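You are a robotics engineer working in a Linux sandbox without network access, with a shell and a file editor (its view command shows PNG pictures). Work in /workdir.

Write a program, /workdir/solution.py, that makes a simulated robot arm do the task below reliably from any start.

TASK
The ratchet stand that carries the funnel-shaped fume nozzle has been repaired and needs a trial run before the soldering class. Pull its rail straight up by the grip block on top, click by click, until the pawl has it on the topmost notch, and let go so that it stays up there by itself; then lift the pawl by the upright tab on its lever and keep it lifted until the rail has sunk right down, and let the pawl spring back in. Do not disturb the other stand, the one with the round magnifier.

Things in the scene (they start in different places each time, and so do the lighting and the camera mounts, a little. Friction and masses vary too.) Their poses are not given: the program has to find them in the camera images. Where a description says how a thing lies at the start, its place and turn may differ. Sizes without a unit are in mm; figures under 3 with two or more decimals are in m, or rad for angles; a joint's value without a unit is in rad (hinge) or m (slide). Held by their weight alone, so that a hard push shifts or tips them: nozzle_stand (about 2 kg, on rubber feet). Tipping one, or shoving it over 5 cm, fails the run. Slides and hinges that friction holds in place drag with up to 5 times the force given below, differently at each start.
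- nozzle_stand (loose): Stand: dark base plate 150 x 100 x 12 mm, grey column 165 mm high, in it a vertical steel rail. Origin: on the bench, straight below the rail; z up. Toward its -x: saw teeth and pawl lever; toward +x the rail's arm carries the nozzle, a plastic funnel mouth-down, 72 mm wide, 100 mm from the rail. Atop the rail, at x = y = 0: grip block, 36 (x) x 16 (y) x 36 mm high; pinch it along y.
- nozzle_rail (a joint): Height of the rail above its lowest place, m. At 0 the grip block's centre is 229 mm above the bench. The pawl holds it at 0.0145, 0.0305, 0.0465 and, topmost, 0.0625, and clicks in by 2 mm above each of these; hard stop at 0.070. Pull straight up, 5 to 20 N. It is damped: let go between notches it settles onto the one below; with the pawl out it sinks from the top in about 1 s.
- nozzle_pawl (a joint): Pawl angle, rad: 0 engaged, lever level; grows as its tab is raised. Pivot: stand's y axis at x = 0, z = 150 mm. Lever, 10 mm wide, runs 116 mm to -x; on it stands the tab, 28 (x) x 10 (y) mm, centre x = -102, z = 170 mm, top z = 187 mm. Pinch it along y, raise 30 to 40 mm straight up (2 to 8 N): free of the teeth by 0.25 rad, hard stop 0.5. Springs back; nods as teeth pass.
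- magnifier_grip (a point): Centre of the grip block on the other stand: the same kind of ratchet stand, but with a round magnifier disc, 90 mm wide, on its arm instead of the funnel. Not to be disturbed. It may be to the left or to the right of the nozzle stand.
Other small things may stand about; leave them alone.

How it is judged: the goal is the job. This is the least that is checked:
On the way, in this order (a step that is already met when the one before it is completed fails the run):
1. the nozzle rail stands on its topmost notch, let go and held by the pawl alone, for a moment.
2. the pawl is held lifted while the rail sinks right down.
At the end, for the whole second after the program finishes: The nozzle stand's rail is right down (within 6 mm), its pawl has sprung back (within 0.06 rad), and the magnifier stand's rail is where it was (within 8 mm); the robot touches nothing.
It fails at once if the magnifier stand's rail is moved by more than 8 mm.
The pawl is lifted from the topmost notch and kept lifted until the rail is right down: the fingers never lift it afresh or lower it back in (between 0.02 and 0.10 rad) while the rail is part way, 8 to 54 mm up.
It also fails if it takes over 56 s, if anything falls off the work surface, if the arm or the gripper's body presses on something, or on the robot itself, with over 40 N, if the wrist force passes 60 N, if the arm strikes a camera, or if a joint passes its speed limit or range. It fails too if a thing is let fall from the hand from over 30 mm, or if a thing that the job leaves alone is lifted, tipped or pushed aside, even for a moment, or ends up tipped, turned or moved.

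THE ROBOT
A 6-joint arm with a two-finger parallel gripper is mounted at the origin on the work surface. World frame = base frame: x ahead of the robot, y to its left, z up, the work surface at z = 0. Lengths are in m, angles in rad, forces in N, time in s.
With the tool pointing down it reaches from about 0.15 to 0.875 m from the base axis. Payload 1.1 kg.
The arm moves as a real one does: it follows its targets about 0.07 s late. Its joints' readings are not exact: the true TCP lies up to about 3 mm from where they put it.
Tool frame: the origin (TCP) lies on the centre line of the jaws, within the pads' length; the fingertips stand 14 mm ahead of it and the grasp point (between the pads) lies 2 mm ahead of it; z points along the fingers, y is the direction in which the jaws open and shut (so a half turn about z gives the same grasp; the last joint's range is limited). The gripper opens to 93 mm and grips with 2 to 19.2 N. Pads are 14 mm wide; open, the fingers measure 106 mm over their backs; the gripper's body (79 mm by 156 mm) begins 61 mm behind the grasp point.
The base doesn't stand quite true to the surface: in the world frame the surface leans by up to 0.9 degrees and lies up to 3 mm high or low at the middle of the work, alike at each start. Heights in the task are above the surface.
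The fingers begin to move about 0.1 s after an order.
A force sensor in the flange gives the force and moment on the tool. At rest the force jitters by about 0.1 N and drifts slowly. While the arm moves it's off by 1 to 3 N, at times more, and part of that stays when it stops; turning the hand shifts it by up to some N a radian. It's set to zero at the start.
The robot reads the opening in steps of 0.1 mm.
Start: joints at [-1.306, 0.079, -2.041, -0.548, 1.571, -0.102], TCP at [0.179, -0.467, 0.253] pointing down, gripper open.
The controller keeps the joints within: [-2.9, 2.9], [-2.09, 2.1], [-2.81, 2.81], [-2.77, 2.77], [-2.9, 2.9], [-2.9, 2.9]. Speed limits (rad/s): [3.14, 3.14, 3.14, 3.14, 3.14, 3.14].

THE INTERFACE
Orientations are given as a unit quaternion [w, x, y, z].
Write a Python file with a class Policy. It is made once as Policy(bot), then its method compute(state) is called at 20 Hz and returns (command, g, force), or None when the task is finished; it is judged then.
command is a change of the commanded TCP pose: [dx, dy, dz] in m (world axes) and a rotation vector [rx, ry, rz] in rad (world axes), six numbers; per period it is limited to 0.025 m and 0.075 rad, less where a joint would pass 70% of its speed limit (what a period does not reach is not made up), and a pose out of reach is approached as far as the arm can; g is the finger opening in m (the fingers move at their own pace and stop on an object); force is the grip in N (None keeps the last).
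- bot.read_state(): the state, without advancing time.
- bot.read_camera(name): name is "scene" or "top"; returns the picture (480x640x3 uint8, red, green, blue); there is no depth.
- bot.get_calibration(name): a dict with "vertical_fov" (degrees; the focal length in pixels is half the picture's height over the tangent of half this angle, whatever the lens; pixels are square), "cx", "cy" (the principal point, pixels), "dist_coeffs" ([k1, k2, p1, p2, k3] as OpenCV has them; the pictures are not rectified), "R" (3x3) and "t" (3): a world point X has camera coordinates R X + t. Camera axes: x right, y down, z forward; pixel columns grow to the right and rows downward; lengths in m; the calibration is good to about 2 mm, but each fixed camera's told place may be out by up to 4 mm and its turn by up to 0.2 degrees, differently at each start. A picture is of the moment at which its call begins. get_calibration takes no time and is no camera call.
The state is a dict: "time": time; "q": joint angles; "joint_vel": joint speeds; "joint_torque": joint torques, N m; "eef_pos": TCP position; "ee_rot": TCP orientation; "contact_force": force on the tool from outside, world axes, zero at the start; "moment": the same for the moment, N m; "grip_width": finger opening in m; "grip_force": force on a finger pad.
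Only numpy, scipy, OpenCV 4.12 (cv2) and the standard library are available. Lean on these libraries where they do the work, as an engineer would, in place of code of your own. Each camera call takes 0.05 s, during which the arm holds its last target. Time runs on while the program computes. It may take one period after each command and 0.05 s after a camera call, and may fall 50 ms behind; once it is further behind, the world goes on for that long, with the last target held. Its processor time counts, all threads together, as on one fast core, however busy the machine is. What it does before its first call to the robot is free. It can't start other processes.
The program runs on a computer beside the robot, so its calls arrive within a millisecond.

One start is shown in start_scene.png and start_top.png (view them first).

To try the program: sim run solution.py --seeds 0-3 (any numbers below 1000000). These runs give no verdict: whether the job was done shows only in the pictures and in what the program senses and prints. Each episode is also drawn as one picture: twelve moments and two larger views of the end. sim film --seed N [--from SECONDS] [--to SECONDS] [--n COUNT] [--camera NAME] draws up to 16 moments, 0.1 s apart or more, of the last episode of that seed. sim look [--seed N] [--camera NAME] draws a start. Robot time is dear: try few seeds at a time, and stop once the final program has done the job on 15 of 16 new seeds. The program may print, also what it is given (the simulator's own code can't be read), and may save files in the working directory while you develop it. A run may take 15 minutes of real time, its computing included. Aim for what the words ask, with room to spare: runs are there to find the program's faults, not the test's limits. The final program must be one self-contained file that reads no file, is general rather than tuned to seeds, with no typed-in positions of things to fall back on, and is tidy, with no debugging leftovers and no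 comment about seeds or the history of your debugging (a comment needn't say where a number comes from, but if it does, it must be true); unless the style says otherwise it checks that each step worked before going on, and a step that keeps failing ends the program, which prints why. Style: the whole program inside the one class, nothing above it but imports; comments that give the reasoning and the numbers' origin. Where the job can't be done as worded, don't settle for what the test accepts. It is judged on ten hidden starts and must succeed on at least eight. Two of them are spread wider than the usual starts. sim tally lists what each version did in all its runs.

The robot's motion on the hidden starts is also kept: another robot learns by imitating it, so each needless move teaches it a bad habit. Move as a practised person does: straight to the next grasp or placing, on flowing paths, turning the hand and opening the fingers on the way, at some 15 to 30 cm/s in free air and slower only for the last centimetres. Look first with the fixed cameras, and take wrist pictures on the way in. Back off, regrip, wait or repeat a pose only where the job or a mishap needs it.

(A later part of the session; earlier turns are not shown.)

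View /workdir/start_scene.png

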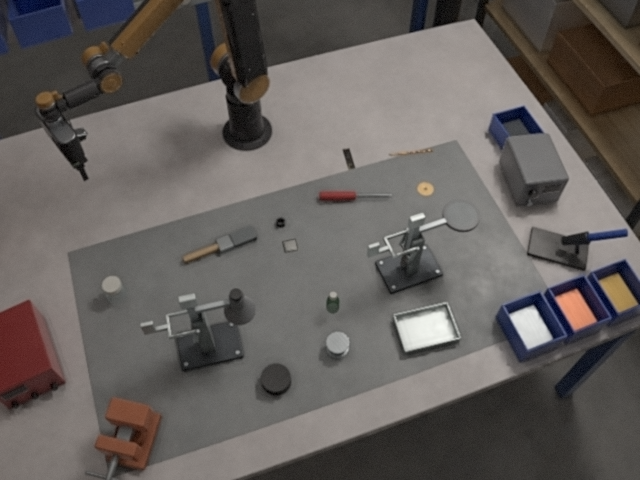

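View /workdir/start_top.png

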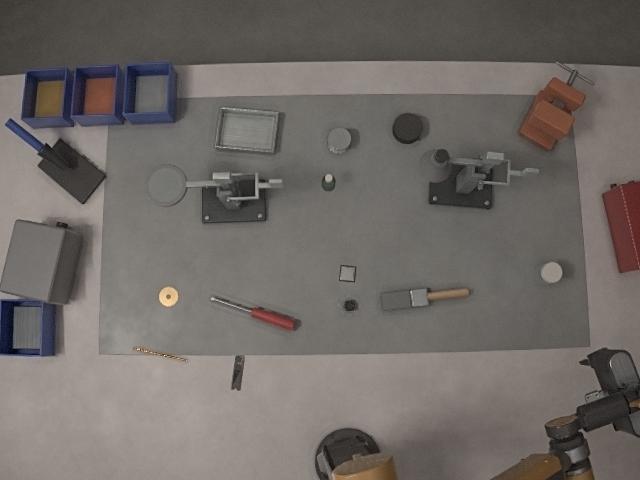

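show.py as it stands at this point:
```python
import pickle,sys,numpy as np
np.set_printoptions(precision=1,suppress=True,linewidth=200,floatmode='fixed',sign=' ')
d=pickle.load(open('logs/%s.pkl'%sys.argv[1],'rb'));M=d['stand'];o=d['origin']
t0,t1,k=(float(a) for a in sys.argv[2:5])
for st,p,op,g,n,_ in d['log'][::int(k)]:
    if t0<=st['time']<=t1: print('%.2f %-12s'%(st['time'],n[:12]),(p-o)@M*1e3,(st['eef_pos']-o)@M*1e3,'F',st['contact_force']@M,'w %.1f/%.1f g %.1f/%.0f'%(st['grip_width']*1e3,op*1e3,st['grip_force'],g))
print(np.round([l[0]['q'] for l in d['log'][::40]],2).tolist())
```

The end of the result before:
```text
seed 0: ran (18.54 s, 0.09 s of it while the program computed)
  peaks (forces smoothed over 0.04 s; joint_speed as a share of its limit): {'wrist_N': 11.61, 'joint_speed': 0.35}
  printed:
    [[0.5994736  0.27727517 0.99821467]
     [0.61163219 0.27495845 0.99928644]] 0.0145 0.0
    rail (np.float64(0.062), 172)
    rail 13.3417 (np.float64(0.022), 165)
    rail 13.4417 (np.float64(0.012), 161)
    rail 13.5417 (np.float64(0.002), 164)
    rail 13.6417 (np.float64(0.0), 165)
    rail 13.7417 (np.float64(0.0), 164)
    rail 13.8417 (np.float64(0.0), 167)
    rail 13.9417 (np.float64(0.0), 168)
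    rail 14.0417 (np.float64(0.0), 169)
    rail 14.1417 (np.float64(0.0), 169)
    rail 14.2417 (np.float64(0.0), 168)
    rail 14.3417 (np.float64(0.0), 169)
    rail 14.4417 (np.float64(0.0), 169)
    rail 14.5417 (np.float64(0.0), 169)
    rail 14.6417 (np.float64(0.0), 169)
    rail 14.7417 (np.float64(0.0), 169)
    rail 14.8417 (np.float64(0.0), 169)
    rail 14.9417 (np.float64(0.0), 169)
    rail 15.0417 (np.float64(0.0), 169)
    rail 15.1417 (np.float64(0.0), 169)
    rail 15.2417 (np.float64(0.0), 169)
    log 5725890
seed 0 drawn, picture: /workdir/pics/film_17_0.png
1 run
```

View /workdir/pics/film_17_0.png

```bash
cd /workdir; python3 show.py 5725890 0 3.5 8; python3 show.py 5725890 3.5 13.4 1;  python3 show.py 5725890 13.4 19 3
```

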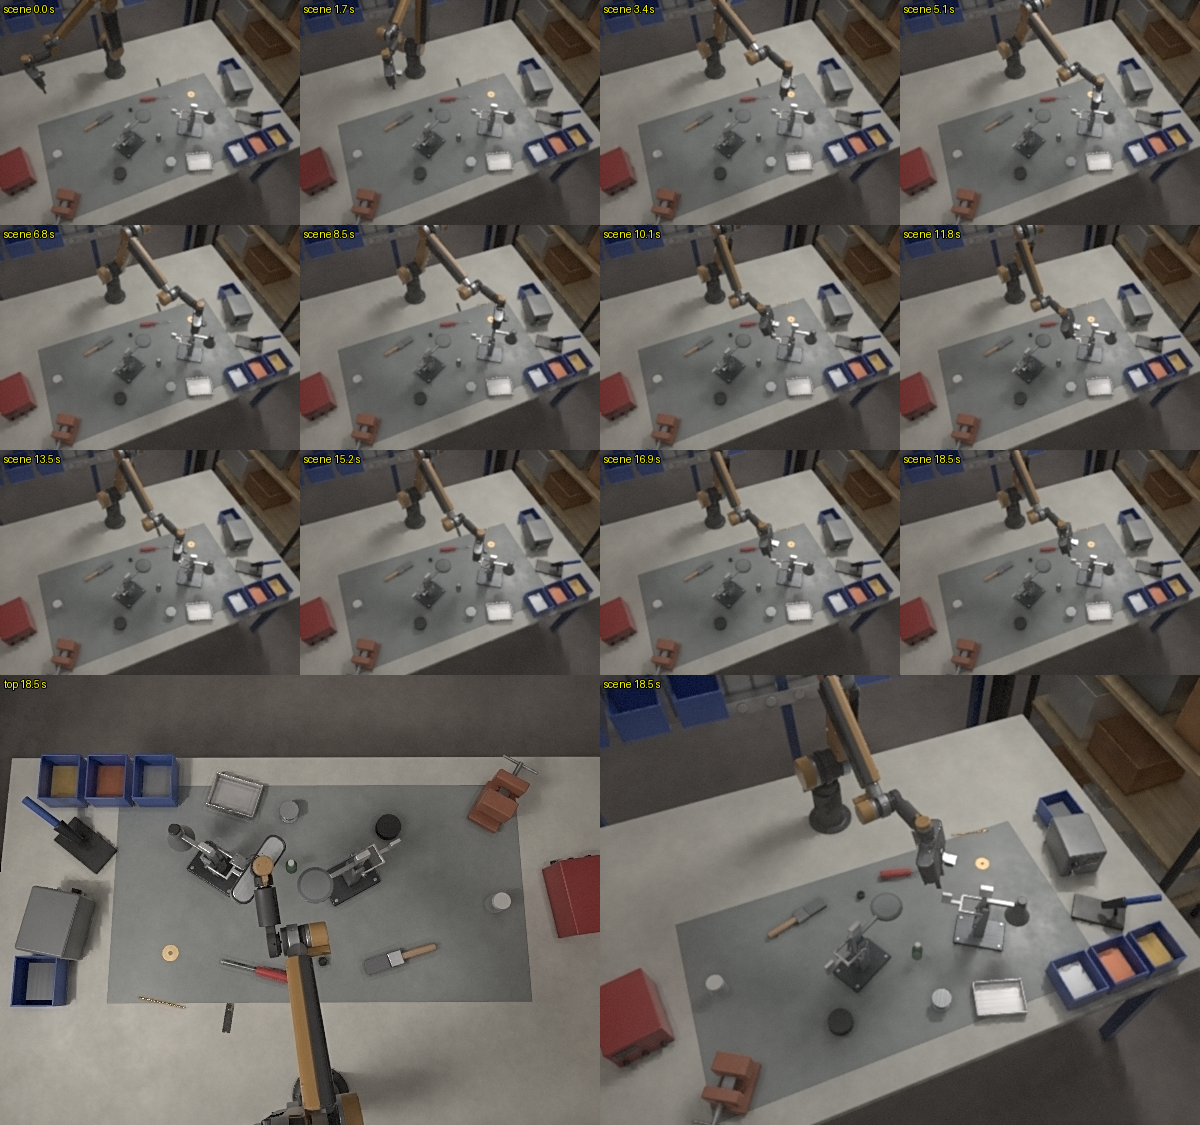

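```text
0.00 reach_block/ [-854.8  -41.3  252.4] [-855.4  -41.3  251.7] F [ 0.0  0.0  0.0] w 93.1/44.0 g 0.0/19
0.59 reach_block/ [-805.5  -38.9  286.3] [-829.9  -40.4  274.2] F [-0.6  0.8 -1.2] w 44.8/44.0 g 0.0/19
0.99 reach_block/ [-699.8  -33.6  318.0] [-731.7  -35.9  313.3] F [ 0.5 -1.0 -0.4] w 44.0/44.0 g 0.0/19
1.39 reach_block/ [-589.9  -28.2  331.7] [-622.4  -30.4  330.9] F [ 0.6 -1.3 -0.6] w 44.0/44.0 g 0.0/19
1.79 reach_block/ [-479.3  -22.8  336.3] [-511.8  -24.0  337.0] F [ 0.1 -1.9 -0.6] w 44.0/44.0 g 0.0/19
2.19 reach_block/ [-368.5  -17.3  336.5] [-401.3  -18.1  338.3] F [-0.5 -3.0 -0.3] w 44.0/44.0 g 0.0/19
2.59 reach_block/ [-257.8  -11.8  336.5] [-290.9  -12.8  338.5] F [-0.6 -3.4 -0.3] w 44.0/44.0 g 0.0/19
2.99 reach_block/ [-147.0   -6.4  336.5] [-180.2   -7.7  339.0] F [-1.3 -4.4 -0.2] w 44.0/44.0 g 0.0/19
3.39 reach_block/ [-40.0  -1.1 335.1] [-70.0  -2.4 339.1] F [-0.8 -4.1  0.2] w 44.0/44.0 g 0.0/19
[[-1.31, 0.08, -2.04, -0.55, 1.57, -0.1], [-0.3, -0.25, -2.09, -0.27, 1.57, 1.62], [0.35, 0.46, -1.53, -0.41, 1.57, 2.49], [0.35, 0.47, -1.54, -0.44, 1.57, 2.49], [0.35, 0.42, -1.46, -0.31, 1.57, 2.49], [0.15, 0.35, -2.06, -1.08, 1.83, 2.33], [0.16, 0.39, -2.06, -1.12, 1.83, 2.33], [0.26, 0.36, -1.82, -0.61, 1.57, 2.4]]
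3.54 reach_block/ [-10.5   0.3 322.8] [-33.3  -0.7 336.5] F [-0.3 -4.8 -0.5] w 44.0/44.0 g 0.0/19
3.59 reach_block/ [ -4.6   0.6 315.3] [-23.0  -0.1 332.9] F [ 0.2 -3.9  0.3] w 44.0/44.0 g 0.0/19
3.64 reach_block/ [ -1.3   0.8 307.0] [-14.1   0.4 327.6] F [-0.3 -4.1 -0.4] w 44.0/44.0 g 0.0/19
3.69 reach_block/ [ -0.1   0.9 298.7] [ -7.3   0.8 320.5] F [-0.0 -4.4  0.3] w 44.0/44.0 g 0.0/19
3.74 reach_block/ [   0.0    0.9  290.9] [ -2.9   1.0 312.4] F [-0.4 -4.0  0.0] w 44.0/44.0 g 0.0/19
3.79 reach_block/ [   0.0    0.9  283.8] [ -0.7   0.9 304.3] F [-0.2 -4.7  0.3] w 44.0/44.0 g 0.0/19
3.84 reach_block/ [   0.0    0.9  277.2] [ -0.3   0.9 296.3] F [-0.3 -4.4 -0.1] w 44.0/44.0 g 0.0/19
3.89 reach_block/ [   0.0    0.9  271.3] [ -0.3   0.9 289.0] F [-0.1 -4.5 -0.6] w 44.0/44.0 g 0.0/19
3.94 reach_block/ [   0.0    0.9  266.0] [ -0.4   1.0 282.4] F [-0.2 -3.7 -0.9] w 44.0/44.0 g 0.0/19
3.99 reach_block/ [   0.0    0.9  261.3] [ -0.4   1.0 276.5] F [ 0.2 -3.8  0.4] w 44.0/44.0 g 0.0/19
4.04 reach_block/ [   0.0    0.9  257.2] [ -0.3   0.9 270.9] F [-0.1 -4.3  0.2] w 44.0/44.0 g 0.0/19
4.09 reach_block/ [   0.0    0.9  253.7] [ -0.2   0.9 265.6] F [-0.2 -4.3 -0.1] w 44.0/44.0 g 0.0/19
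4.14 reach_block/ [   0.0    0.9  250.8] [ -0.2   0.9 260.8] F [-1.0 -4.6 -0.4] w 44.0/44.0 g 0.0/19
4.19 reach_block/ [   0.0    0.9  248.6] [ -0.2   0.9 256.7] F [-0.7 -4.5 -0.2] w 44.0/44.0 g 0.0/19
4.24 reach_block/ [   0.0    0.9  246.9] [ -0.2   0.9 253.3] F [-0.6 -4.7  0.4] w 44.0/44.0 g 0.0/19
4.29 reach_block/ [   0.0    0.9  245.9] [ -0.2   0.9 250.6] F [-0.4 -4.2 -0.4] w 44.0/44.0 g 0.0/19
4.34 reach_block/ [   0.0    0.9  245.5] [ -0.2   0.8 248.6] F [-0.7 -4.2 -0.7] w 44.0/44.0 g 0.0/19
4.39 pinch        [   0.0    0.9  245.5] [ -0.2   0.8 247.3] F [-0.6 -4.2 -0.5] w 44.0/44.0 g 0.0/19
4.44 pinch        [   0.0    0.9  245.5] [ -0.2   0.8 246.6] F [-0.4 -4.5 -0.4] w 44.0/44.0 g 0.0/19
4.49 pinch        [   0.0    0.9  245.5] [ -0.1   0.8 246.5] F [-0.4 -4.1 -0.6] w 44.0/41.5 g 0.0/2
4.54 pinch        [   0.0    0.9  245.5] [ -0.1   0.8 246.5] F [-0.6 -4.2 -0.1] w 44.0/39.0 g 0.0/2
4.59 pinch        [   0.0    0.9  245.5] [ -0.1   0.7 246.5] F [-0.3 -4.5 -0.2] w 44.0/36.5 g 0.0/2
4.64 pinch        [   0.0    0.9  245.5] [ -0.2   0.6 246.5] F [-0.6 -4.6  0.0] w 42.3/34.0 g 0.0/2
4.69 pinch        [   0.0    0.9  245.5] [ -0.3   0.5 246.5] F [-0.6 -4.2 -0.1] w 40.2/31.5 g 0.0/2
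4.74 pinch        [   0.0    0.9  245.5] [ -0.3   0.5 246.5] F [-0.6 -4.1 -0.1] w 37.8/29.0 g 0.0/2
4.79 pinch        [   0.0    0.9  245.5] [ -0.3   0.4 246.5] F [-0.7 -4.3 -0.1] w 35.3/26.5 g 0.0/2
4.84 pinch        [   0.0    0.9  245.5] [ -0.3   0.4 246.5] F [-0.3 -4.1  0.1] w 32.8/24.0 g 0.0/2
4.89 pinch        [   0.0    0.9  245.5] [ -0.4   0.4 246.5] F [-0.4 -4.3 -0.4] w 30.4/21.5 g 0.0/2
4.94 pinch        [   0.0    0.9  245.5] [ -0.4   0.4 246.5] F [-0.4 -4.4  0.0] w 27.8/19.0 g 0.0/2
4.99 pinch        [   0.0    0.9  245.5] [ -0.4   0.4 246.5] F [-0.7 -4.6 -0.0] w 25.4/16.5 g 0.0/2
5.04 pinch        [   0.0    0.9  245.5] [ -0.4   0.4 246.5] F [-1.1 -4.2 -0.1] w 22.8/14.0 g 0.0/2
5.09 pinch        [   0.0    0.9  245.5] [ -0.4   0.4 246.5] F [-0.4 -4.3 -0.2] w 20.4/11.5 g 0.0/2
5.14 pinch        [   0.0    0.9  245.5] [ -0.4   0.4 246.5] F [-0.5 -4.2 -0.3] w 17.9/9.0 g 0.0/2
5.19 pinch        [   0.0    0.8  245.5] [ -0.4  -0.1 246.6] F [ 0.1 -7.2 -0.2] w 16.1/6.5 g 2.1/2
5.24 pinch        [   0.0    0.7  245.5] [ -0.4  -0.2 246.5] F [ 0.4 -5.9  0.5] w 16.1/4.0 g 2.0/2
5.29 pinch        [   0.0    0.7  245.5] [ -0.4  -0.2 246.6] F [ 0.4 -5.9  0.7] w 16.1/1.5 g 2.0/2
5.34 pinch        [   0.0    0.6  245.5] [ -0.4  -0.2 246.6] F [ 0.4 -6.1  0.7] w 16.1/0.0 g 2.0/2
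5.39 pinch        [   0.0    0.6  245.5] [ -0.4  -0.2 246.6] F [ 0.4 -5.8  0.6] w 16.1/0.0 g 2.0/2
5.44 pinch        [   0.0    0.5  245.5] [ -0.4  -0.2 246.6] F [ 0.4 -5.5  0.8] w 16.1/0.0 g 2.0/2
5.49 pinch        [   0.0    0.4  245.5] [ -0.4  -0.2 246.5] F [ 0.6 -6.2  0.7] w 16.1/0.0 g 2.0/2
5.54 pinch        [   0.0    0.4  245.5] [ -0.4  -0.2 246.5] F [ 0.2 -6.1  1.1] w 16.1/0.0 g 2.0/2
5.59 pinch        [   0.0    0.3  245.5] [ -0.4  -0.2 246.5] F [ 0.2 -5.5  1.7] w 16.1/0.0 g 2.0/2
5.64 pinch        [   0.0    0.2  245.5] [ -0.4  -0.2 246.5] F [ 0.6 -6.0  2.0] w 16.1/0.0 g 2.0/2
5.69 pinch        [   0.0    0.2  245.5] [ -0.4  -0.2 246.5] F [ 0.3 -5.9  2.0] w 16.1/0.0 g 2.0/2
5.74 pinch        [   0.0    0.1  245.5] [ -0.4  -0.2 246.5] F [ 0.4 -6.0  2.3] w 16.1/0.0 g 2.0/2
5.79 pinch        [   0.0    0.1  245.5] [ -0.4  -0.2 246.5] F [-0.3 -5.9  2.7] w 16.1/0.0 g 2.0/2
5.84 pinch        [   0.0    0.0  245.5] [ -0.4  -0.3 246.5] F [-0.1 -5.7  2.6] w 16.1/0.0 g 2.0/2
5.89 pinch        [   0.0    0.0  245.5] [ -0.4  -0.3 246.5] F [-0.5 -4.8  2.7] w 16.1/0.0 g 2.0/2
5.94 pinch        [   0.0    0.0  245.5] [ -0.4  -0.3 246.5] F [-0.4 -4.8  2.6] w 16.1/0.0 g 2.0/2
5.99 pinch        [   0.0    0.0  245.5] [ -0.4  -0.3 246.5] F [-0.2 -4.6  2.6] w 16.1/0.0 g 2.0/19
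6.04 pinch        [   0.0    0.0  245.5] [ -0.4  -0.3 246.5] F [-0.7 -4.8  3.1] w 15.9/0.0 g 19.0/19
6.09 pinch        [   0.0    0.0  245.5] [ -0.4  -0.3 246.5] F [-0.7 -4.9  3.0] w 15.9/0.0 g 19.0/19
6.14 pinch        [   0.0    0.0  245.5] [ -0.4  -0.3 246.5] F [-0.7 -4.6  3.0] w 15.9/0.0 g 19.0/19
6.19 pinch        [   0.0    0.0  245.5] [ -0.4  -0.3 246.5] F [-0.7 -4.6  2.5] w 15.9/0.0 g 19.0/19
6.24 pinch        [   0.0    0.0  245.5] [ -0.4  -0.3 246.5] F [-0.3 -4.2  2.7] w 15.9/0.0 g 19.0/19
6.29 pinch        [   0.0    0.0  245.5] [ -0.4  -0.3 246.5] F [-1.3 -4.5  3.4] w 15.9/0.0 g 19.0/19
6.34 pinch        [   0.0    0.0  245.5] [ -0.3  -0.3 246.5] F [-1.3 -4.4  3.6] w 15.9/0.0 g 19.0/19
6.39 pull_rail/gl [   0.0    0.0  246.3] [ -0.3  -0.3 246.4] F [-1.6 -4.4  3.9] w 15.9/0.0 g 19.0/19
6.44 pull_rail/gl [  0.0  -0.0 248.2] [ -0.4  -0.3 246.4] F [-1.1 -4.1  3.4] w 15.9/0.0 g 19.0/19
6.49 pull_rail/gl [  0.0  -0.0 250.2] [ -0.4  -0.3 246.5] F [ 0.3 -5.1  1.6] w 15.9/0.0 g 19.0/19
6.54 pull_rail/gl [   0.0    0.0  252.1] [ -0.5  -0.2 246.6] F [ 2.6 -6.4 -1.8] w 15.9/0.0 g 19.0/19
6.59 pull_rail/gl [   0.0    0.0  254.1] [ -0.7  -0.0 246.8] F [ 4.2 -7.0 -5.6] w 15.9/0.0 g 19.0/19
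6.64 pull_rail/gl [   0.0    0.0  256.1] [ -1.3   0.3 247.1] F [ 2.6 -6.6 -6.6] w 15.9/0.0 g 19.0/19
6.69 pull_rail/gl [ -0.0  -0.0 258.1] [ -1.6   0.5 248.6] F [ 3.2 -6.7 -7.6] w 15.9/0.0 g 19.0/19
6.74 pull_rail/gl [   0.0    0.0  260.1] [ -1.8   0.6 250.3] F [  1.9  -5.7 -10.7] w 15.9/0.0 g 19.0/19
6.79 pull_rail/gl [   0.0    0.0  262.0] [ -2.1   0.9 252.1] F [  1.3  -5.6 -11.8] w 15.9/0.0 g 19.0/19
6.84 pull_rail/gl [   0.0    0.0  264.0] [ -2.1   0.8 254.4] F [  0.8  -5.3 -12.2] w 15.9/0.0 g 19.0/19
6.89 pull_rail/gl [   0.0    0.0  266.0] [ -2.1   0.8 257.0] F [ -0.9  -4.7 -10.1] w 15.9/0.0 g 19.0/19
6.94 pull_rail/gl [   0.0    0.0  268.0] [ -1.8   0.6 260.2] F [-1.9 -3.4 -9.2] w 15.9/0.0 g 19.0/19
6.99 pull_rail/gl [   0.0    0.0  269.9] [ -1.5   0.4 263.6] F [-2.5 -2.6 -7.1] w 15.9/0.0 g 19.0/19
7.04 pull_rail/gl [   0.0    0.0  271.9] [ -1.4   0.3 266.4] F [ -1.8  -3.6 -10.8] w 15.9/0.0 g 19.0/19
7.09 pull_rail/gl [   0.0    0.0  273.9] [ -1.5   0.4 268.2] F [ -1.8  -2.8 -11.2] w 15.9/0.0 g 19.0/19
7.14 pull_rail/gl [   0.0    0.0  275.9] [ -1.4   0.3 270.0] F [ -1.6  -3.0 -10.8] w 15.9/0.0 g 19.0/19
7.19 pull_rail/gl [   0.0    0.0  277.9] [ -1.3   0.3 272.1] F [ -1.4  -2.9 -11.1] w 15.9/0.0 g 19.0/19
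7.24 pull_rail/gl [   0.0    0.0  279.8] [ -1.1   0.1 274.5] F [ -1.9  -2.5 -10.4] w 15.9/0.0 g 19.0/19
7.29 pull_rail/gl [   0.0    0.0  281.8] [ -0.8  -0.0 277.3] F [-3.0 -1.4 -9.0] w 15.9/0.0 g 19.0/19
7.34 pull_rail/gl [   0.0    0.0  283.8] [ -0.4  -0.3 280.4] F [-2.6 -2.4 -7.5] w 15.9/0.0 g 19.0/19
7.39 pull_rail/gl [   0.0    0.0  285.8] [ -0.4  -0.2 282.6] F [ -2.0  -1.7 -10.0] w 15.9/0.0 g 19.0/19
7.44 pull_rail/gl [   0.0    0.0  287.8] [ -0.6  -0.1 283.8] F [ -2.2  -2.4 -11.2] w 15.9/0.0 g 19.0/19
7.49 pull_rail/gl [   0.0    0.0  289.7] [ -0.7  -0.1 285.3] F [ -1.7  -2.7 -10.9] w 15.9/0.0 g 19.0/19
7.54 pull_rail/gl [   0.0    0.0  291.7] [ -0.6  -0.1 287.1] F [ -0.8  -2.5 -11.3] w 15.9/0.0 g 19.0/19
7.59 pull_rail/gl [   0.0    0.0  293.7] [ -0.6  -0.2 289.1] F [ -1.6  -2.6 -11.3] w 15.9/0.0 g 19.0/19
7.64 pull_rail/gl [   0.0    0.0  295.7] [ -0.4  -0.3 291.6] F [-2.2 -2.1 -9.2] w 15.9/0.0 g 19.0/19
7.69 pull_rail/gl [   0.0    0.0  297.2] [ -0.2  -0.4 294.3] F [-2.2 -1.6 -7.8] w 15.9/0.0 g 19.0/19
7.74 pull_rail/gl [   0.0    0.0  298.2] [ -0.0  -0.6 297.2] F [-3.0 -0.5 -6.1] w 15.9/0.0 g 19.0/19
7.79 pull_rail/gl [   0.0    0.0  298.5] [ -0.0  -0.6 299.1] F [-2.3 -1.3 -7.0] w 15.9/0.0 g 19.0/19
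7.84 pull_rail    [   0.0    0.0  298.5] [ -0.0  -0.6 300.4] F [-3.0 -1.4 -6.0] w 15.9/0.0 g 19.1/19
7.89 pull_rail    [   0.0    0.0  298.5] [ -0.0  -0.6 301.0] F [-3.0 -1.5 -5.5] w 15.9/0.0 g 19.1/19
7.94 pull_rail    [   0.0    0.0  298.5] [ -0.0  -0.6 301.1] F [-3.2 -1.2 -5.2] w 15.9/0.0 g 19.1/19
7.99 pull_rail    [   0.0    0.0  298.5] [ -0.0  -0.6 301.1] F [-3.6 -1.5 -5.2] w 15.9/0.0 g 19.1/19
8.04 pull_rail    [   0.0    0.0  298.5] [ -0.0  -0.6 301.1] F [-3.3 -1.1 -5.1] w 15.9/0.0 g 19.1/19
8.09 pull_rail    [   0.0    0.0  298.5] [ -0.1  -0.6 301.0] F [-3.2 -1.3 -4.9] w 15.9/0.0 g 19.1/19
8.14 pull_rail/gl [   0.0    0.0  297.9] [ -0.1  -0.6 301.0] F [-3.4 -1.4 -4.6] w 15.9/0.0 g 19.1/19
8.19 pull_rail/gl [ -0.0  -0.0 296.9] [ -0.1  -0.6 301.1] F [-3.2 -1.4 -4.6] w 15.9/0.0 g 19.1/19
8.24 pull_rail/gl [   0.0    0.0  296.0] [ -0.1  -0.6 301.0] F [-3.5 -1.2 -4.2] w 15.9/0.0 g 19.1/19
8.29 pull_rail/gl [   0.0    0.0  295.0] [  0.0  -0.7 300.9] F [-3.6 -1.0 -3.6] w 15.9/0.0 g 19.1/19
8.34 pull_rail/gl [   0.0    0.0  294.1] [  0.1  -0.7 300.2] F [-4.0 -0.7 -2.3] w 15.9/0.0 g 19.1/19
8.39 pull_rail/gl [   0.0    0.0  293.3] [  0.0  -0.7 299.0] F [-4.4 -0.8 -2.7] w 15.9/0.0 g 19.1/19
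8.44 pull_rail/gl [   0.0    0.0  293.0] [ -0.1  -0.7 297.7] F [-4.2 -0.5 -3.0] w 15.9/0.0 g 19.1/19
8.49 pull_rail    [   0.0    0.0  293.0] [ -0.1  -0.6 296.6] F [-3.7 -1.3 -3.4] w 15.9/0.0 g 19.1/19
8.54 pull_rail    [   0.0    0.0  293.0] [ -0.2  -0.6 295.8] F [-3.5 -1.2 -3.5] w 15.9/0.0 g 19.1/19
8.59 pull_rail    [   0.0    0.0  293.0] [ -0.2  -0.6 295.3] F [-3.6 -1.2 -3.9] w 15.9/0.0 g 19.0/19
8.64 pull_rail    [   0.0    0.0  293.0] [ -0.2  -0.6 295.2] F [-4.2 -0.9 -2.6] w 15.9/0.0 g 19.0/19
8.69 pull_rail    [   0.0    0.0  293.0] [ -0.2  -0.6 295.2] F [-4.1 -0.8 -2.2] w 15.9/0.0 g 19.1/19
8.74 pull_rail    [   0.0    0.0  293.0] [ -0.2  -0.6 295.2] F [-4.4 -0.9 -2.1] w 15.9/0.0 g 19.1/19
8.79 release      [   0.0    0.0  293.0] [ -0.2  -0.6 295.2] F [-4.1 -1.0 -2.3] w 15.9/44.0 g 19.1/19
8.84 release      [   0.0    0.0  293.0] [ -0.1  -0.6 295.2] F [-4.1 -1.0 -2.1] w 15.9/44.0 g 19.1/19
8.89 release      [   0.0    0.0  293.0] [ -0.2  -0.6 295.2] F [-4.1 -0.8 -2.1] w 15.9/44.0 g 19.1/19
8.94 release      [   0.0    0.0  293.0] [  0.6  -1.5 296.3] F [-0.5 -4.5  0.6] w 22.3/44.0 g 0.0/19
8.99 reach_tab/gl [ -0.8  -0.0 293.0] [  0.7  -1.7 296.6] F [-0.7 -4.3  0.4] w 34.0/38.0 g 0.0/19
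9.04 reach_tab/gl [ -3.1  -0.0 292.8] [  0.7  -1.8 296.6] F [-0.7 -4.1  0.2] w 40.5/38.0 g 0.0/19
9.09 reach_tab/gl [ -6.8  -0.0 292.6] [  0.4  -1.8 296.1] F [-0.4 -4.0  0.5] w 42.7/38.0 g 0.0/19
9.14 reach_tab/gl [-11.9  -0.0 292.2] [ -1.3  -1.6 294.7] F [ 0.7 -4.5  0.4] w 40.0/38.0 g 0.0/19
9.19 reach_tab/gl [-18.5   0.0 291.5] [ -4.7  -1.3 293.4] F [-0.4 -4.9  0.0] w 38.7/38.0 g 0.0/19
9.24 reach_tab/gl [-26.5   0.0 290.6] [ -9.4  -1.2 292.7] F [ 0.5 -4.2 -0.2] w 38.2/38.0 g 0.0/19
9.29 reach_tab/gl [-35.9  -0.0 289.0] [-15.4  -1.2 292.3] F [ 0.6 -5.1 -0.5] w 38.0/38.0 g 0.0/19
9.34 reach_tab/gl [-46.7  -0.0 286.7] [-22.9  -1.2 291.6] F [ 1.1 -4.9  0.2] w 38.0/38.0 g 0.0/19
9.39 reach_tab/gl [-58.6   0.0 283.3] [-31.9  -1.3 290.5] F [-0.1 -3.5  1.0] w 38.0/38.0 g 0.0/19
9.44 reach_tab/gl [-70.2  -0.0 278.8] [-42.2  -1.3 288.8] F [ 0.6 -3.8  2.0] w 38.0/38.0 g 0.0/19
9.49 reach_tab/gl [-80.7   0.0 273.3] [-53.8  -1.4 286.0] F [-0.3 -3.7  1.2] w 38.0/38.0 g 0.0/19
9.54 reach_tab/gl [-89.9  -0.0 266.7] [-65.7  -1.6 282.2] F [-0.5 -4.5  0.2] w 38.0/38.0 g 0.0/19
9.59 reach_tab/gl [-97.4  -0.0 259.2] [-77.0  -1.7 277.4] F [-0.4 -5.4  1.8] w 38.0/38.0 g 0.0/19
9.64 reach_tab/gl [-103.1   -0.0  250.9] [-86.8  -1.9 271.5] F [-1.2 -6.1  1.9] w 38.0/38.0 g 0.0/19
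9.69 reach_tab/gl [-107.1   -0.0  242.4] [-95.0  -2.0 264.4] F [-0.6 -4.9  1.3] w 38.0/38.0 g 0.0/19
9.74 reach_tab/gl [-109.5   -0.0  233.9] [-101.5   -2.1  256.7] F [-1.3 -3.9  1.2] w 38.0/38.0 g 0.0/19
9.79 reach_tab/gl [-110.7    0.0  225.7] [-106.1   -2.1  249.0] F [-0.8 -3.8  1.6] w 38.0/38.0 g 0.0/19
9.84 reach_tab/gl [-110.9   -0.0  218.1] [-109.1   -2.2  240.8] F [-0.8 -4.4  2.1] w 38.0/38.0 g 0.0/19
9.89 reach_tab/gl [-110.6   -0.0  211.1] [-110.7   -2.1  232.4] F [-1.7 -3.8  1.4] w 38.0/38.0 g 0.0/19
9.94 reach_tab/gl [-109.9    0.0  204.7] [-111.3   -2.1  224.3] F [-0.4 -4.1  0.7] w 38.0/38.0 g 0.0/19
9.99 reach_tab/gl [-108.9   -0.0  199.0] [-111.1   -2.0  216.8] F [-0.4 -3.4  0.8] w 38.0/38.0 g 0.0/19
10.04 reach_tab/gl [-107.8   -0.0  193.9] [-110.4   -2.0  210.0] F [-0.1 -3.8  1.3] w 38.0/38.0 g 0.0/19
10.09 reach_tab/gl [-106.6   -0.0  189.5] [-109.8   -2.4  204.0] F [-0.3 -4.5  1.8] w 38.0/38.0 g 0.0/19
10.14 reach_tab/gl [-105.5   -0.0  185.6] [-108.9   -2.7  198.6] F [-0.1 -4.3  1.0] w 38.0/38.0 g 0.0/19
10.19 reach_tab/gl [-104.5   -0.0  182.4] [-107.8   -2.6  193.8] F [ 0.0 -4.1  1.7] w 38.0/38.0 g 0.0/19
10.24 reach_tab/gl [-103.7   -0.0  179.8] [-106.6   -2.4  189.4] F [-0.4 -3.9  1.9] w 38.0/38.0 g 0.0/19
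10.29 reach_tab/gl [-103.0   -0.0  177.7] [-105.5   -2.0  185.6] F [-0.8 -4.7  1.4] w 38.0/38.0 g 0.0/19
10.34 reach_tab/gl [-102.4    0.0  176.2] [-104.5   -1.6  182.4] F [-0.7 -4.4  1.2] w 38.0/38.0 g 0.0/19
10.39 reach_tab/gl [-102.1   -0.0  175.3] [-103.6   -1.3  179.9] F [-0.2 -4.2  0.7] w 38.0/38.0 g 0.0/19
10.44 reach_tab/gl [-102.0   -0.0  175.0] [-103.0   -1.0  178.0] F [-0.0 -3.9  1.5] w 38.0/38.0 g 0.0/19
10.49 pinch        [-102.0   -0.0  175.0] [-102.6   -0.8  176.7] F [-0.6 -4.4  1.1] w 38.0/38.0 g 0.0/19
10.59 pinch        [-102.0   -0.0  175.0] [-102.4   -0.6  176.1] F [-0.2 -4.4  1.7] w 38.0/38.0 g 0.0/19
10.64 pinch        [-102.0   -0.0  175.0] [-102.3   -0.6  176.1] F [-0.7 -4.2  1.3] w 38.0/35.5 g 0.0/2
10.69 pinch        [-102.0   -0.0  175.0] [-102.3   -0.6  176.1] F [-0.3 -4.2  1.8] w 38.0/33.0 g 0.0/2
10.74 pinch        [-102.0   -0.0  175.0] [-102.3   -0.6  176.1] F [-0.5 -4.5  1.6] w 38.0/30.5 g 0.0/2
10.79 pinch        [-102.0   -0.0  175.0] [-102.3   -0.6  176.1] F [-0.5 -4.3  1.5] w 36.4/28.0 g 0.0/2
10.84 pinch        [-102.0   -0.0  175.0] [-102.3   -0.6  176.1] F [-0.3 -4.4  1.6] w 34.2/25.5 g 0.0/2
10.89 pinch        [-102.0   -0.0  175.0] [-102.3   -0.6  176.1] F [-0.5 -4.3  2.0] w 31.8/23.0 g 0.0/2
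10.94 pinch        [-102.0   -0.0  175.0] [-102.3   -0.6  176.1] F [-0.4 -4.5  1.7] w 29.4/20.5 g 0.0/2
10.99 pinch        [-102.0   -0.0  175.0] [-102.3   -0.6  176.1] F [-0.3 -3.9  1.4] w 26.8/18.0 g 0.0/2
11.04 pinch        [-102.0   -0.0  175.0] [-102.3   -0.6  176.1] F [-0.4 -4.1  1.6] w 24.4/15.5 g 0.0/2
11.09 pinch        [-102.0   -0.0  175.0] [-102.3   -0.6  176.1] F [-0.1 -4.2  1.7] w 21.8/13.0 g 0.0/2
11.14 pinch        [-102.0   -0.0  175.0] [-102.3   -0.6  176.1] F [-0.8 -4.1  1.7] w 19.4/10.5 g 0.0/2
11.19 pinch        [-102.0   -0.0  175.0] [-102.3   -0.6  176.1] F [-0.4 -4.2  1.7] w 16.8/8.0 g 0.0/2
11.24 pinch        [-102.0   -0.0  175.0] [-102.3   -0.6  176.1] F [-0.3 -4.4  1.2] w 14.4/5.5 g 0.0/2
11.29 pinch        [-102.0   -0.0  175.0] [-102.3   -0.6  176.1] F [-0.5 -4.2  1.3] w 11.8/3.0 g 0.0/2
11.34 pinch        [-102.0    0.1  175.0] [-102.3   -0.2  175.9] F [-2.3 -1.3  4.1] w 10.1/0.5 g 2.0/2
11.39 pinch        [-102.0    0.1  175.0] [-102.3   -0.1  175.8] F [-2.7 -2.0  4.8] w 10.1/0.0 g 2.0/2
11.44 pinch        [-102.0    0.2  175.0] [-102.3   -0.1  175.8] F [-2.7 -2.0  4.4] w 10.1/0.0 g 2.0/2
11.49 pinch        [-102.0    0.2  175.0] [-102.3   -0.1  175.8] F [-2.6 -1.8  4.7] w 10.1/0.0 g 2.0/2
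11.54 pinch        [-102.0    0.3  175.0] [-102.3   -0.1  175.8] F [-2.5 -1.9  4.4] w 10.1/0.0 g 2.0/2
11.59 pinch        [-102.0    0.4  175.0] [-102.3   -0.1  175.8] F [-2.3 -1.8  4.8] w 10.1/0.0 g 2.0/2
11.64 pinch        [-102.0    0.4  175.0] [-102.3   -0.1  175.8] F [-2.8 -1.7  4.9] w 10.1/0.0 g 2.0/2
11.69 pinch        [-102.0    0.5  175.0] [-102.3   -0.1  175.8] F [-2.6 -1.9  4.9] w 10.1/0.0 g 2.0/2
11.74 pinch        [-102.0    0.5  175.0] [-102.3   -0.1  175.8] F [-2.0 -2.6  4.5] w 10.1/0.0 g 2.0/2
11.79 pinch        [-102.0    0.6  175.0] [-102.3   -0.1  175.8] F [-1.7 -3.0  4.1] w 10.1/0.0 g 2.0/2
11.84 pinch        [-102.0    0.7  175.0] [-102.3   -0.1  175.8] F [-2.1 -2.8  4.6] w 10.1/0.0 g 2.0/2
11.89 pinch        [-102.0    0.7  175.0] [-102.3   -0.0  175.8] F [-1.6 -3.7  4.5] w 10.1/0.0 g 2.0/2
11.94 pinch        [-102.0    0.7  175.0] [-102.3   -0.0  175.8] F [-1.3 -3.0  4.7] w 10.1/0.0 g 2.0/2
11.99 pinch        [-102.0    0.7  175.0] [-102.3   -0.0  175.8] F [-1.3 -3.4  4.9] w 10.1/0.0 g 2.0/2
12.04 pinch        [-102.0    0.7  175.0] [-102.3   -0.0  175.8] F [-1.5 -3.6  4.9] w 10.1/0.0 g 2.0/2
12.09 pinch        [-102.0    0.7  175.0] [-102.3    0.0  175.7] F [-1.1 -3.9  5.0] w 10.1/0.0 g 2.0/2
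12.14 pinch        [-102.0    0.7  175.0] [-102.3    0.0  175.7] F [-1.3 -3.7  4.6] w 10.1/0.0 g 2.0/19
12.19 pinch        [-102.0    0.7  175.0] [-102.3    0.1  175.7] F [-1.3 -3.7  4.9] w 9.9/0.0 g 19.0/19
12.24 pinch        [-102.0    0.7  175.0] [-102.3    0.1  175.7] F [-1.3 -3.7  4.8] w 9.9/0.0 g 19.0/19
12.29 pinch        [-102.0    0.7  175.0] [-102.3    0.1  175.7] F [-1.1 -3.6  4.6] w 9.9/0.0 g 19.0/19
12.34 pinch        [-102.0    0.7  175.0] [-102.3    0.1  175.8] F [-0.4 -4.4  4.0] w 9.9/0.0 g 19.0/19
12.39 pinch        [-102.0    0.7  175.0] [-102.3    0.1  175.8] F [-0.2 -4.8  4.0] w 9.9/0.0 g 19.0/19
12.44 pinch        [-102.0    0.7  175.0] [-102.3    0.2  175.8] F [ 0.0 -4.3  3.9] w 9.9/0.0 g 19.0/19
12.49 pinch        [-102.0    0.7  175.0] [-102.3    0.2  175.8] F [ 0.1 -4.8  4.0] w 9.9/0.0 g 19.0/19
12.54 swing_pawl   [-101.8    0.7  175.7] [-102.3    0.2  175.8] F [-0.1 -4.9  3.5] w 9.9/0.0 g 19.0/19
12.59 swing_pawl   [-101.3    0.7  177.8] [-102.4    0.2  175.8] F [ 1.2 -5.1  3.3] w 9.9/0.0 g 19.0/19
12.64 swing_pawl   [-100.5    0.7  180.6] [-102.4    0.4  175.9] F [ 3.7 -6.6  2.8] w 9.9/0.0 g 19.0/19
12.69 swing_pawl   [-99.6   0.7 183.4] [-102.6    0.7  176.3] F [ 3.1 -6.1 -0.7] w 9.9/0.0 g 19.0/19
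12.74 swing_pawl   [-98.6   0.7 186.2] [-102.4    1.0  177.8] F [ 2.5 -6.6 -0.5] w 9.9/0.0 g 19.0/19
12.79 swing_pawl   [-97.5   0.7 188.9] [-101.6    1.0  180.7] F [ 1.7 -5.9 -1.2] w 9.9/0.0 g 19.0/19
12.84 swing_pawl   [-96.4   0.7 191.6] [-100.7    1.0  183.6] F [ 0.5 -6.0 -0.5] w 9.9/0.0 g 19.0/19
12.89 swing_pawl   [-95.2   0.7 194.3] [-99.7   0.9 186.5] F [-0.3 -5.9 -0.4] w 9.9/0.0 g 19.0/19
12.94 swing_pawl   [-94.0   0.7 196.9] [-98.6   0.9 189.4] F [-0.3 -6.0 -0.5] w 9.9/0.0 g 19.0/19
12.99 swing_pawl   [-92.6   0.7 199.5] [-97.6   0.9 192.0] F [-0.7 -6.3 -0.5] w 9.9/0.0 g 19.0/19
13.04 swing_pawl   [-91.2   0.7 202.1] [-96.4   0.9 194.6] F [-0.9 -6.1  0.0] w 9.9/0.0 g 19.0/19
13.09 swing_pawl   [-89.8   0.7 204.4] [-95.2   0.9 197.2] F [-1.1 -5.3 -0.4] w 9.9/0.0 g 19.0/19
13.14 swing_pawl   [-88.7   0.7 206.2] [-93.8   0.9 199.9] F [-1.2 -6.4 -1.0] w 9.9/0.0 g 19.0/19
13.19 swing_pawl   [-87.9   0.7 207.4] [-92.4   1.0 202.8] F [ 1.7 -6.6 -3.5] w 9.9/0.0 g 19.0/19
13.24 swing_pawl   [-87.4   0.7 208.2] [-91.2   1.2 204.8] F [ 0.5 -6.4 -4.5] w 9.9/0.0 g 19.0/19
13.29 swing_pawl   [-87.2   0.7 208.5] [-90.3   1.2 206.3] F [-0.1 -6.6 -4.1] w 9.9/0.0 g 19.0/19
13.34              [-87.2   0.7 208.5] [-89.7   1.2 207.2] F [-0.7 -6.0 -3.3] w 9.9/0.0 g 19.0/19
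[[-1.31, 0.08, -2.04, -0.55, 1.57, -0.1], [-0.3, -0.25, -2.09, -0.27, 1.57, 1.62], [0.35, 0.46, -1.53, -0.41, 1.57, 2.49], [0.35, 0.47, -1.54, -0.44, 1.57, 2.49], [0.35, 0.42, -1.46, -0.31, 1.57, 2.49], [0.15, 0.35, -2.06, -1.08, 1.83, 2.33], [0.16, 0.39, -2.06, -1.12, 1.83, 2.33], [0.26, 0.36, -1.82, -0.61, 1.57, 2.4]]
13.54              [-87.2   0.7 208.5] [-89.3   1.0 207.8] F [-3.6 -3.7 -2.4] w 9.9/0.0 g 19.0/19
13.84              [-87.2   0.7 208.5] [-88.9   0.6 208.2] F [-5.6 -3.1 -2.6] w 9.9/0.0 g 19.0/19
14.14              [-87.2   0.7 208.5] [-88.6   0.6 208.3] F [-5.3 -2.7 -2.9] w 9.9/0.0 g 19.0/19
14.44              [-87.2   0.7 208.5] [-88.6   0.6 208.3] F [-5.2 -2.6 -2.4] w 9.9/0.0 g 19.0/19
14.74              [-87.2   0.7 208.5] [-88.6   0.6 208.3] F [-5.4 -2.6 -2.8] w 9.9/0.0 g 19.0/19
15.04              [-87.2   0.7 208.5] [-88.6   0.6 208.3] F [-5.4 -2.4 -2.7] w 9.9/0.0 g 19.0/19
15.34 swing_pawl   [-87.6   0.7 207.9] [-88.6   0.6 208.3] F [-5.4 -2.4 -2.5] w 9.9/0.0 g 19.0/19
15.49 swing_pawl   [-91.6   0.7 201.5] [-87.3   0.4 207.6] F [-5.1 -3.3 -0.5] w 9.9/0.0 g 19.0/19
15.64 swing_pawl   [-95.4   0.7 194.0] [-91.7   0.3 200.4] F [-6.5 -4.0  0.5] w 9.9/0.0 g 19.0/19
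15.79 swing_pawl   [-98.1   0.7 187.4] [-96.0   0.4 193.4] F [-5.1 -3.7 -1.7] w 9.9/0.0 g 19.0/19
15.94 swing_pawl   [-99.0   0.7 185.1] [-98.8   0.4 187.3] F [-5.6 -2.9 -0.7] w 9.9/0.0 g 19.0/19
16.09 release      [-99.0   0.7 185.1] [-99.2   0.4 185.9] F [-5.9 -3.0 -0.2] w 9.9/38.0 g 19.0/19
16.24 glide        [-100.2    0.7  187.8] [-97.7   0.0 187.5] F [-0.6 -4.3  1.3] w 34.5/38.0 g 0.0/19
16.39 glide        [-106.1    0.7  201.6] [-100.1    0.5  190.5] F [-0.7 -4.3  0.4] w 37.8/38.0 g 0.0/19
16.54 glide        [-114.7    0.7  221.8] [-107.9    0.3  207.1] F [-0.2 -4.0  0.6] w 37.9/38.0 g 0.0/19
16.69 glide        [-121.4    0.7  237.4] [-116.5    0.3  227.3] F [-0.4 -3.4  0.9] w 38.0/38.0 g 0.0/19
16.84 glide        [-126.0    0.7  248.1] [-123.0    0.5  241.4] F [ 0.1 -4.8  1.0] w 38.0/38.0 g 0.0/19
16.99 glide        [-128.5    0.7  253.9] [-127.2    0.3  250.9] F [-0.7 -4.7  1.1] w 38.0/38.0 g 0.0/19
17.14              [-129.0    0.7  255.1] [-129.2    0.3  255.4] F [ 0.1 -4.2  1.3] w 38.0/38.0 g 0.0/19
[[-1.31, 0.08, -2.04, -0.55, 1.57, -0.1], [-0.3, -0.25, -2.09, -0.27, 1.57, 1.62], [0.35, 0.46, -1.53, -0.41, 1.57, 2.49], [0.35, 0.47, -1.54, -0.44, 1.57, 2.49], [0.35, 0.42, -1.46, -0.31, 1.57, 2.49], [0.15, 0.35, -2.06, -1.08, 1.83, 2.33], [0.16, 0.39, -2.06, -1.12, 1.83, 2.33], [0.26, 0.36, -1.82, -0.61, 1.57, 2.4]]
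```

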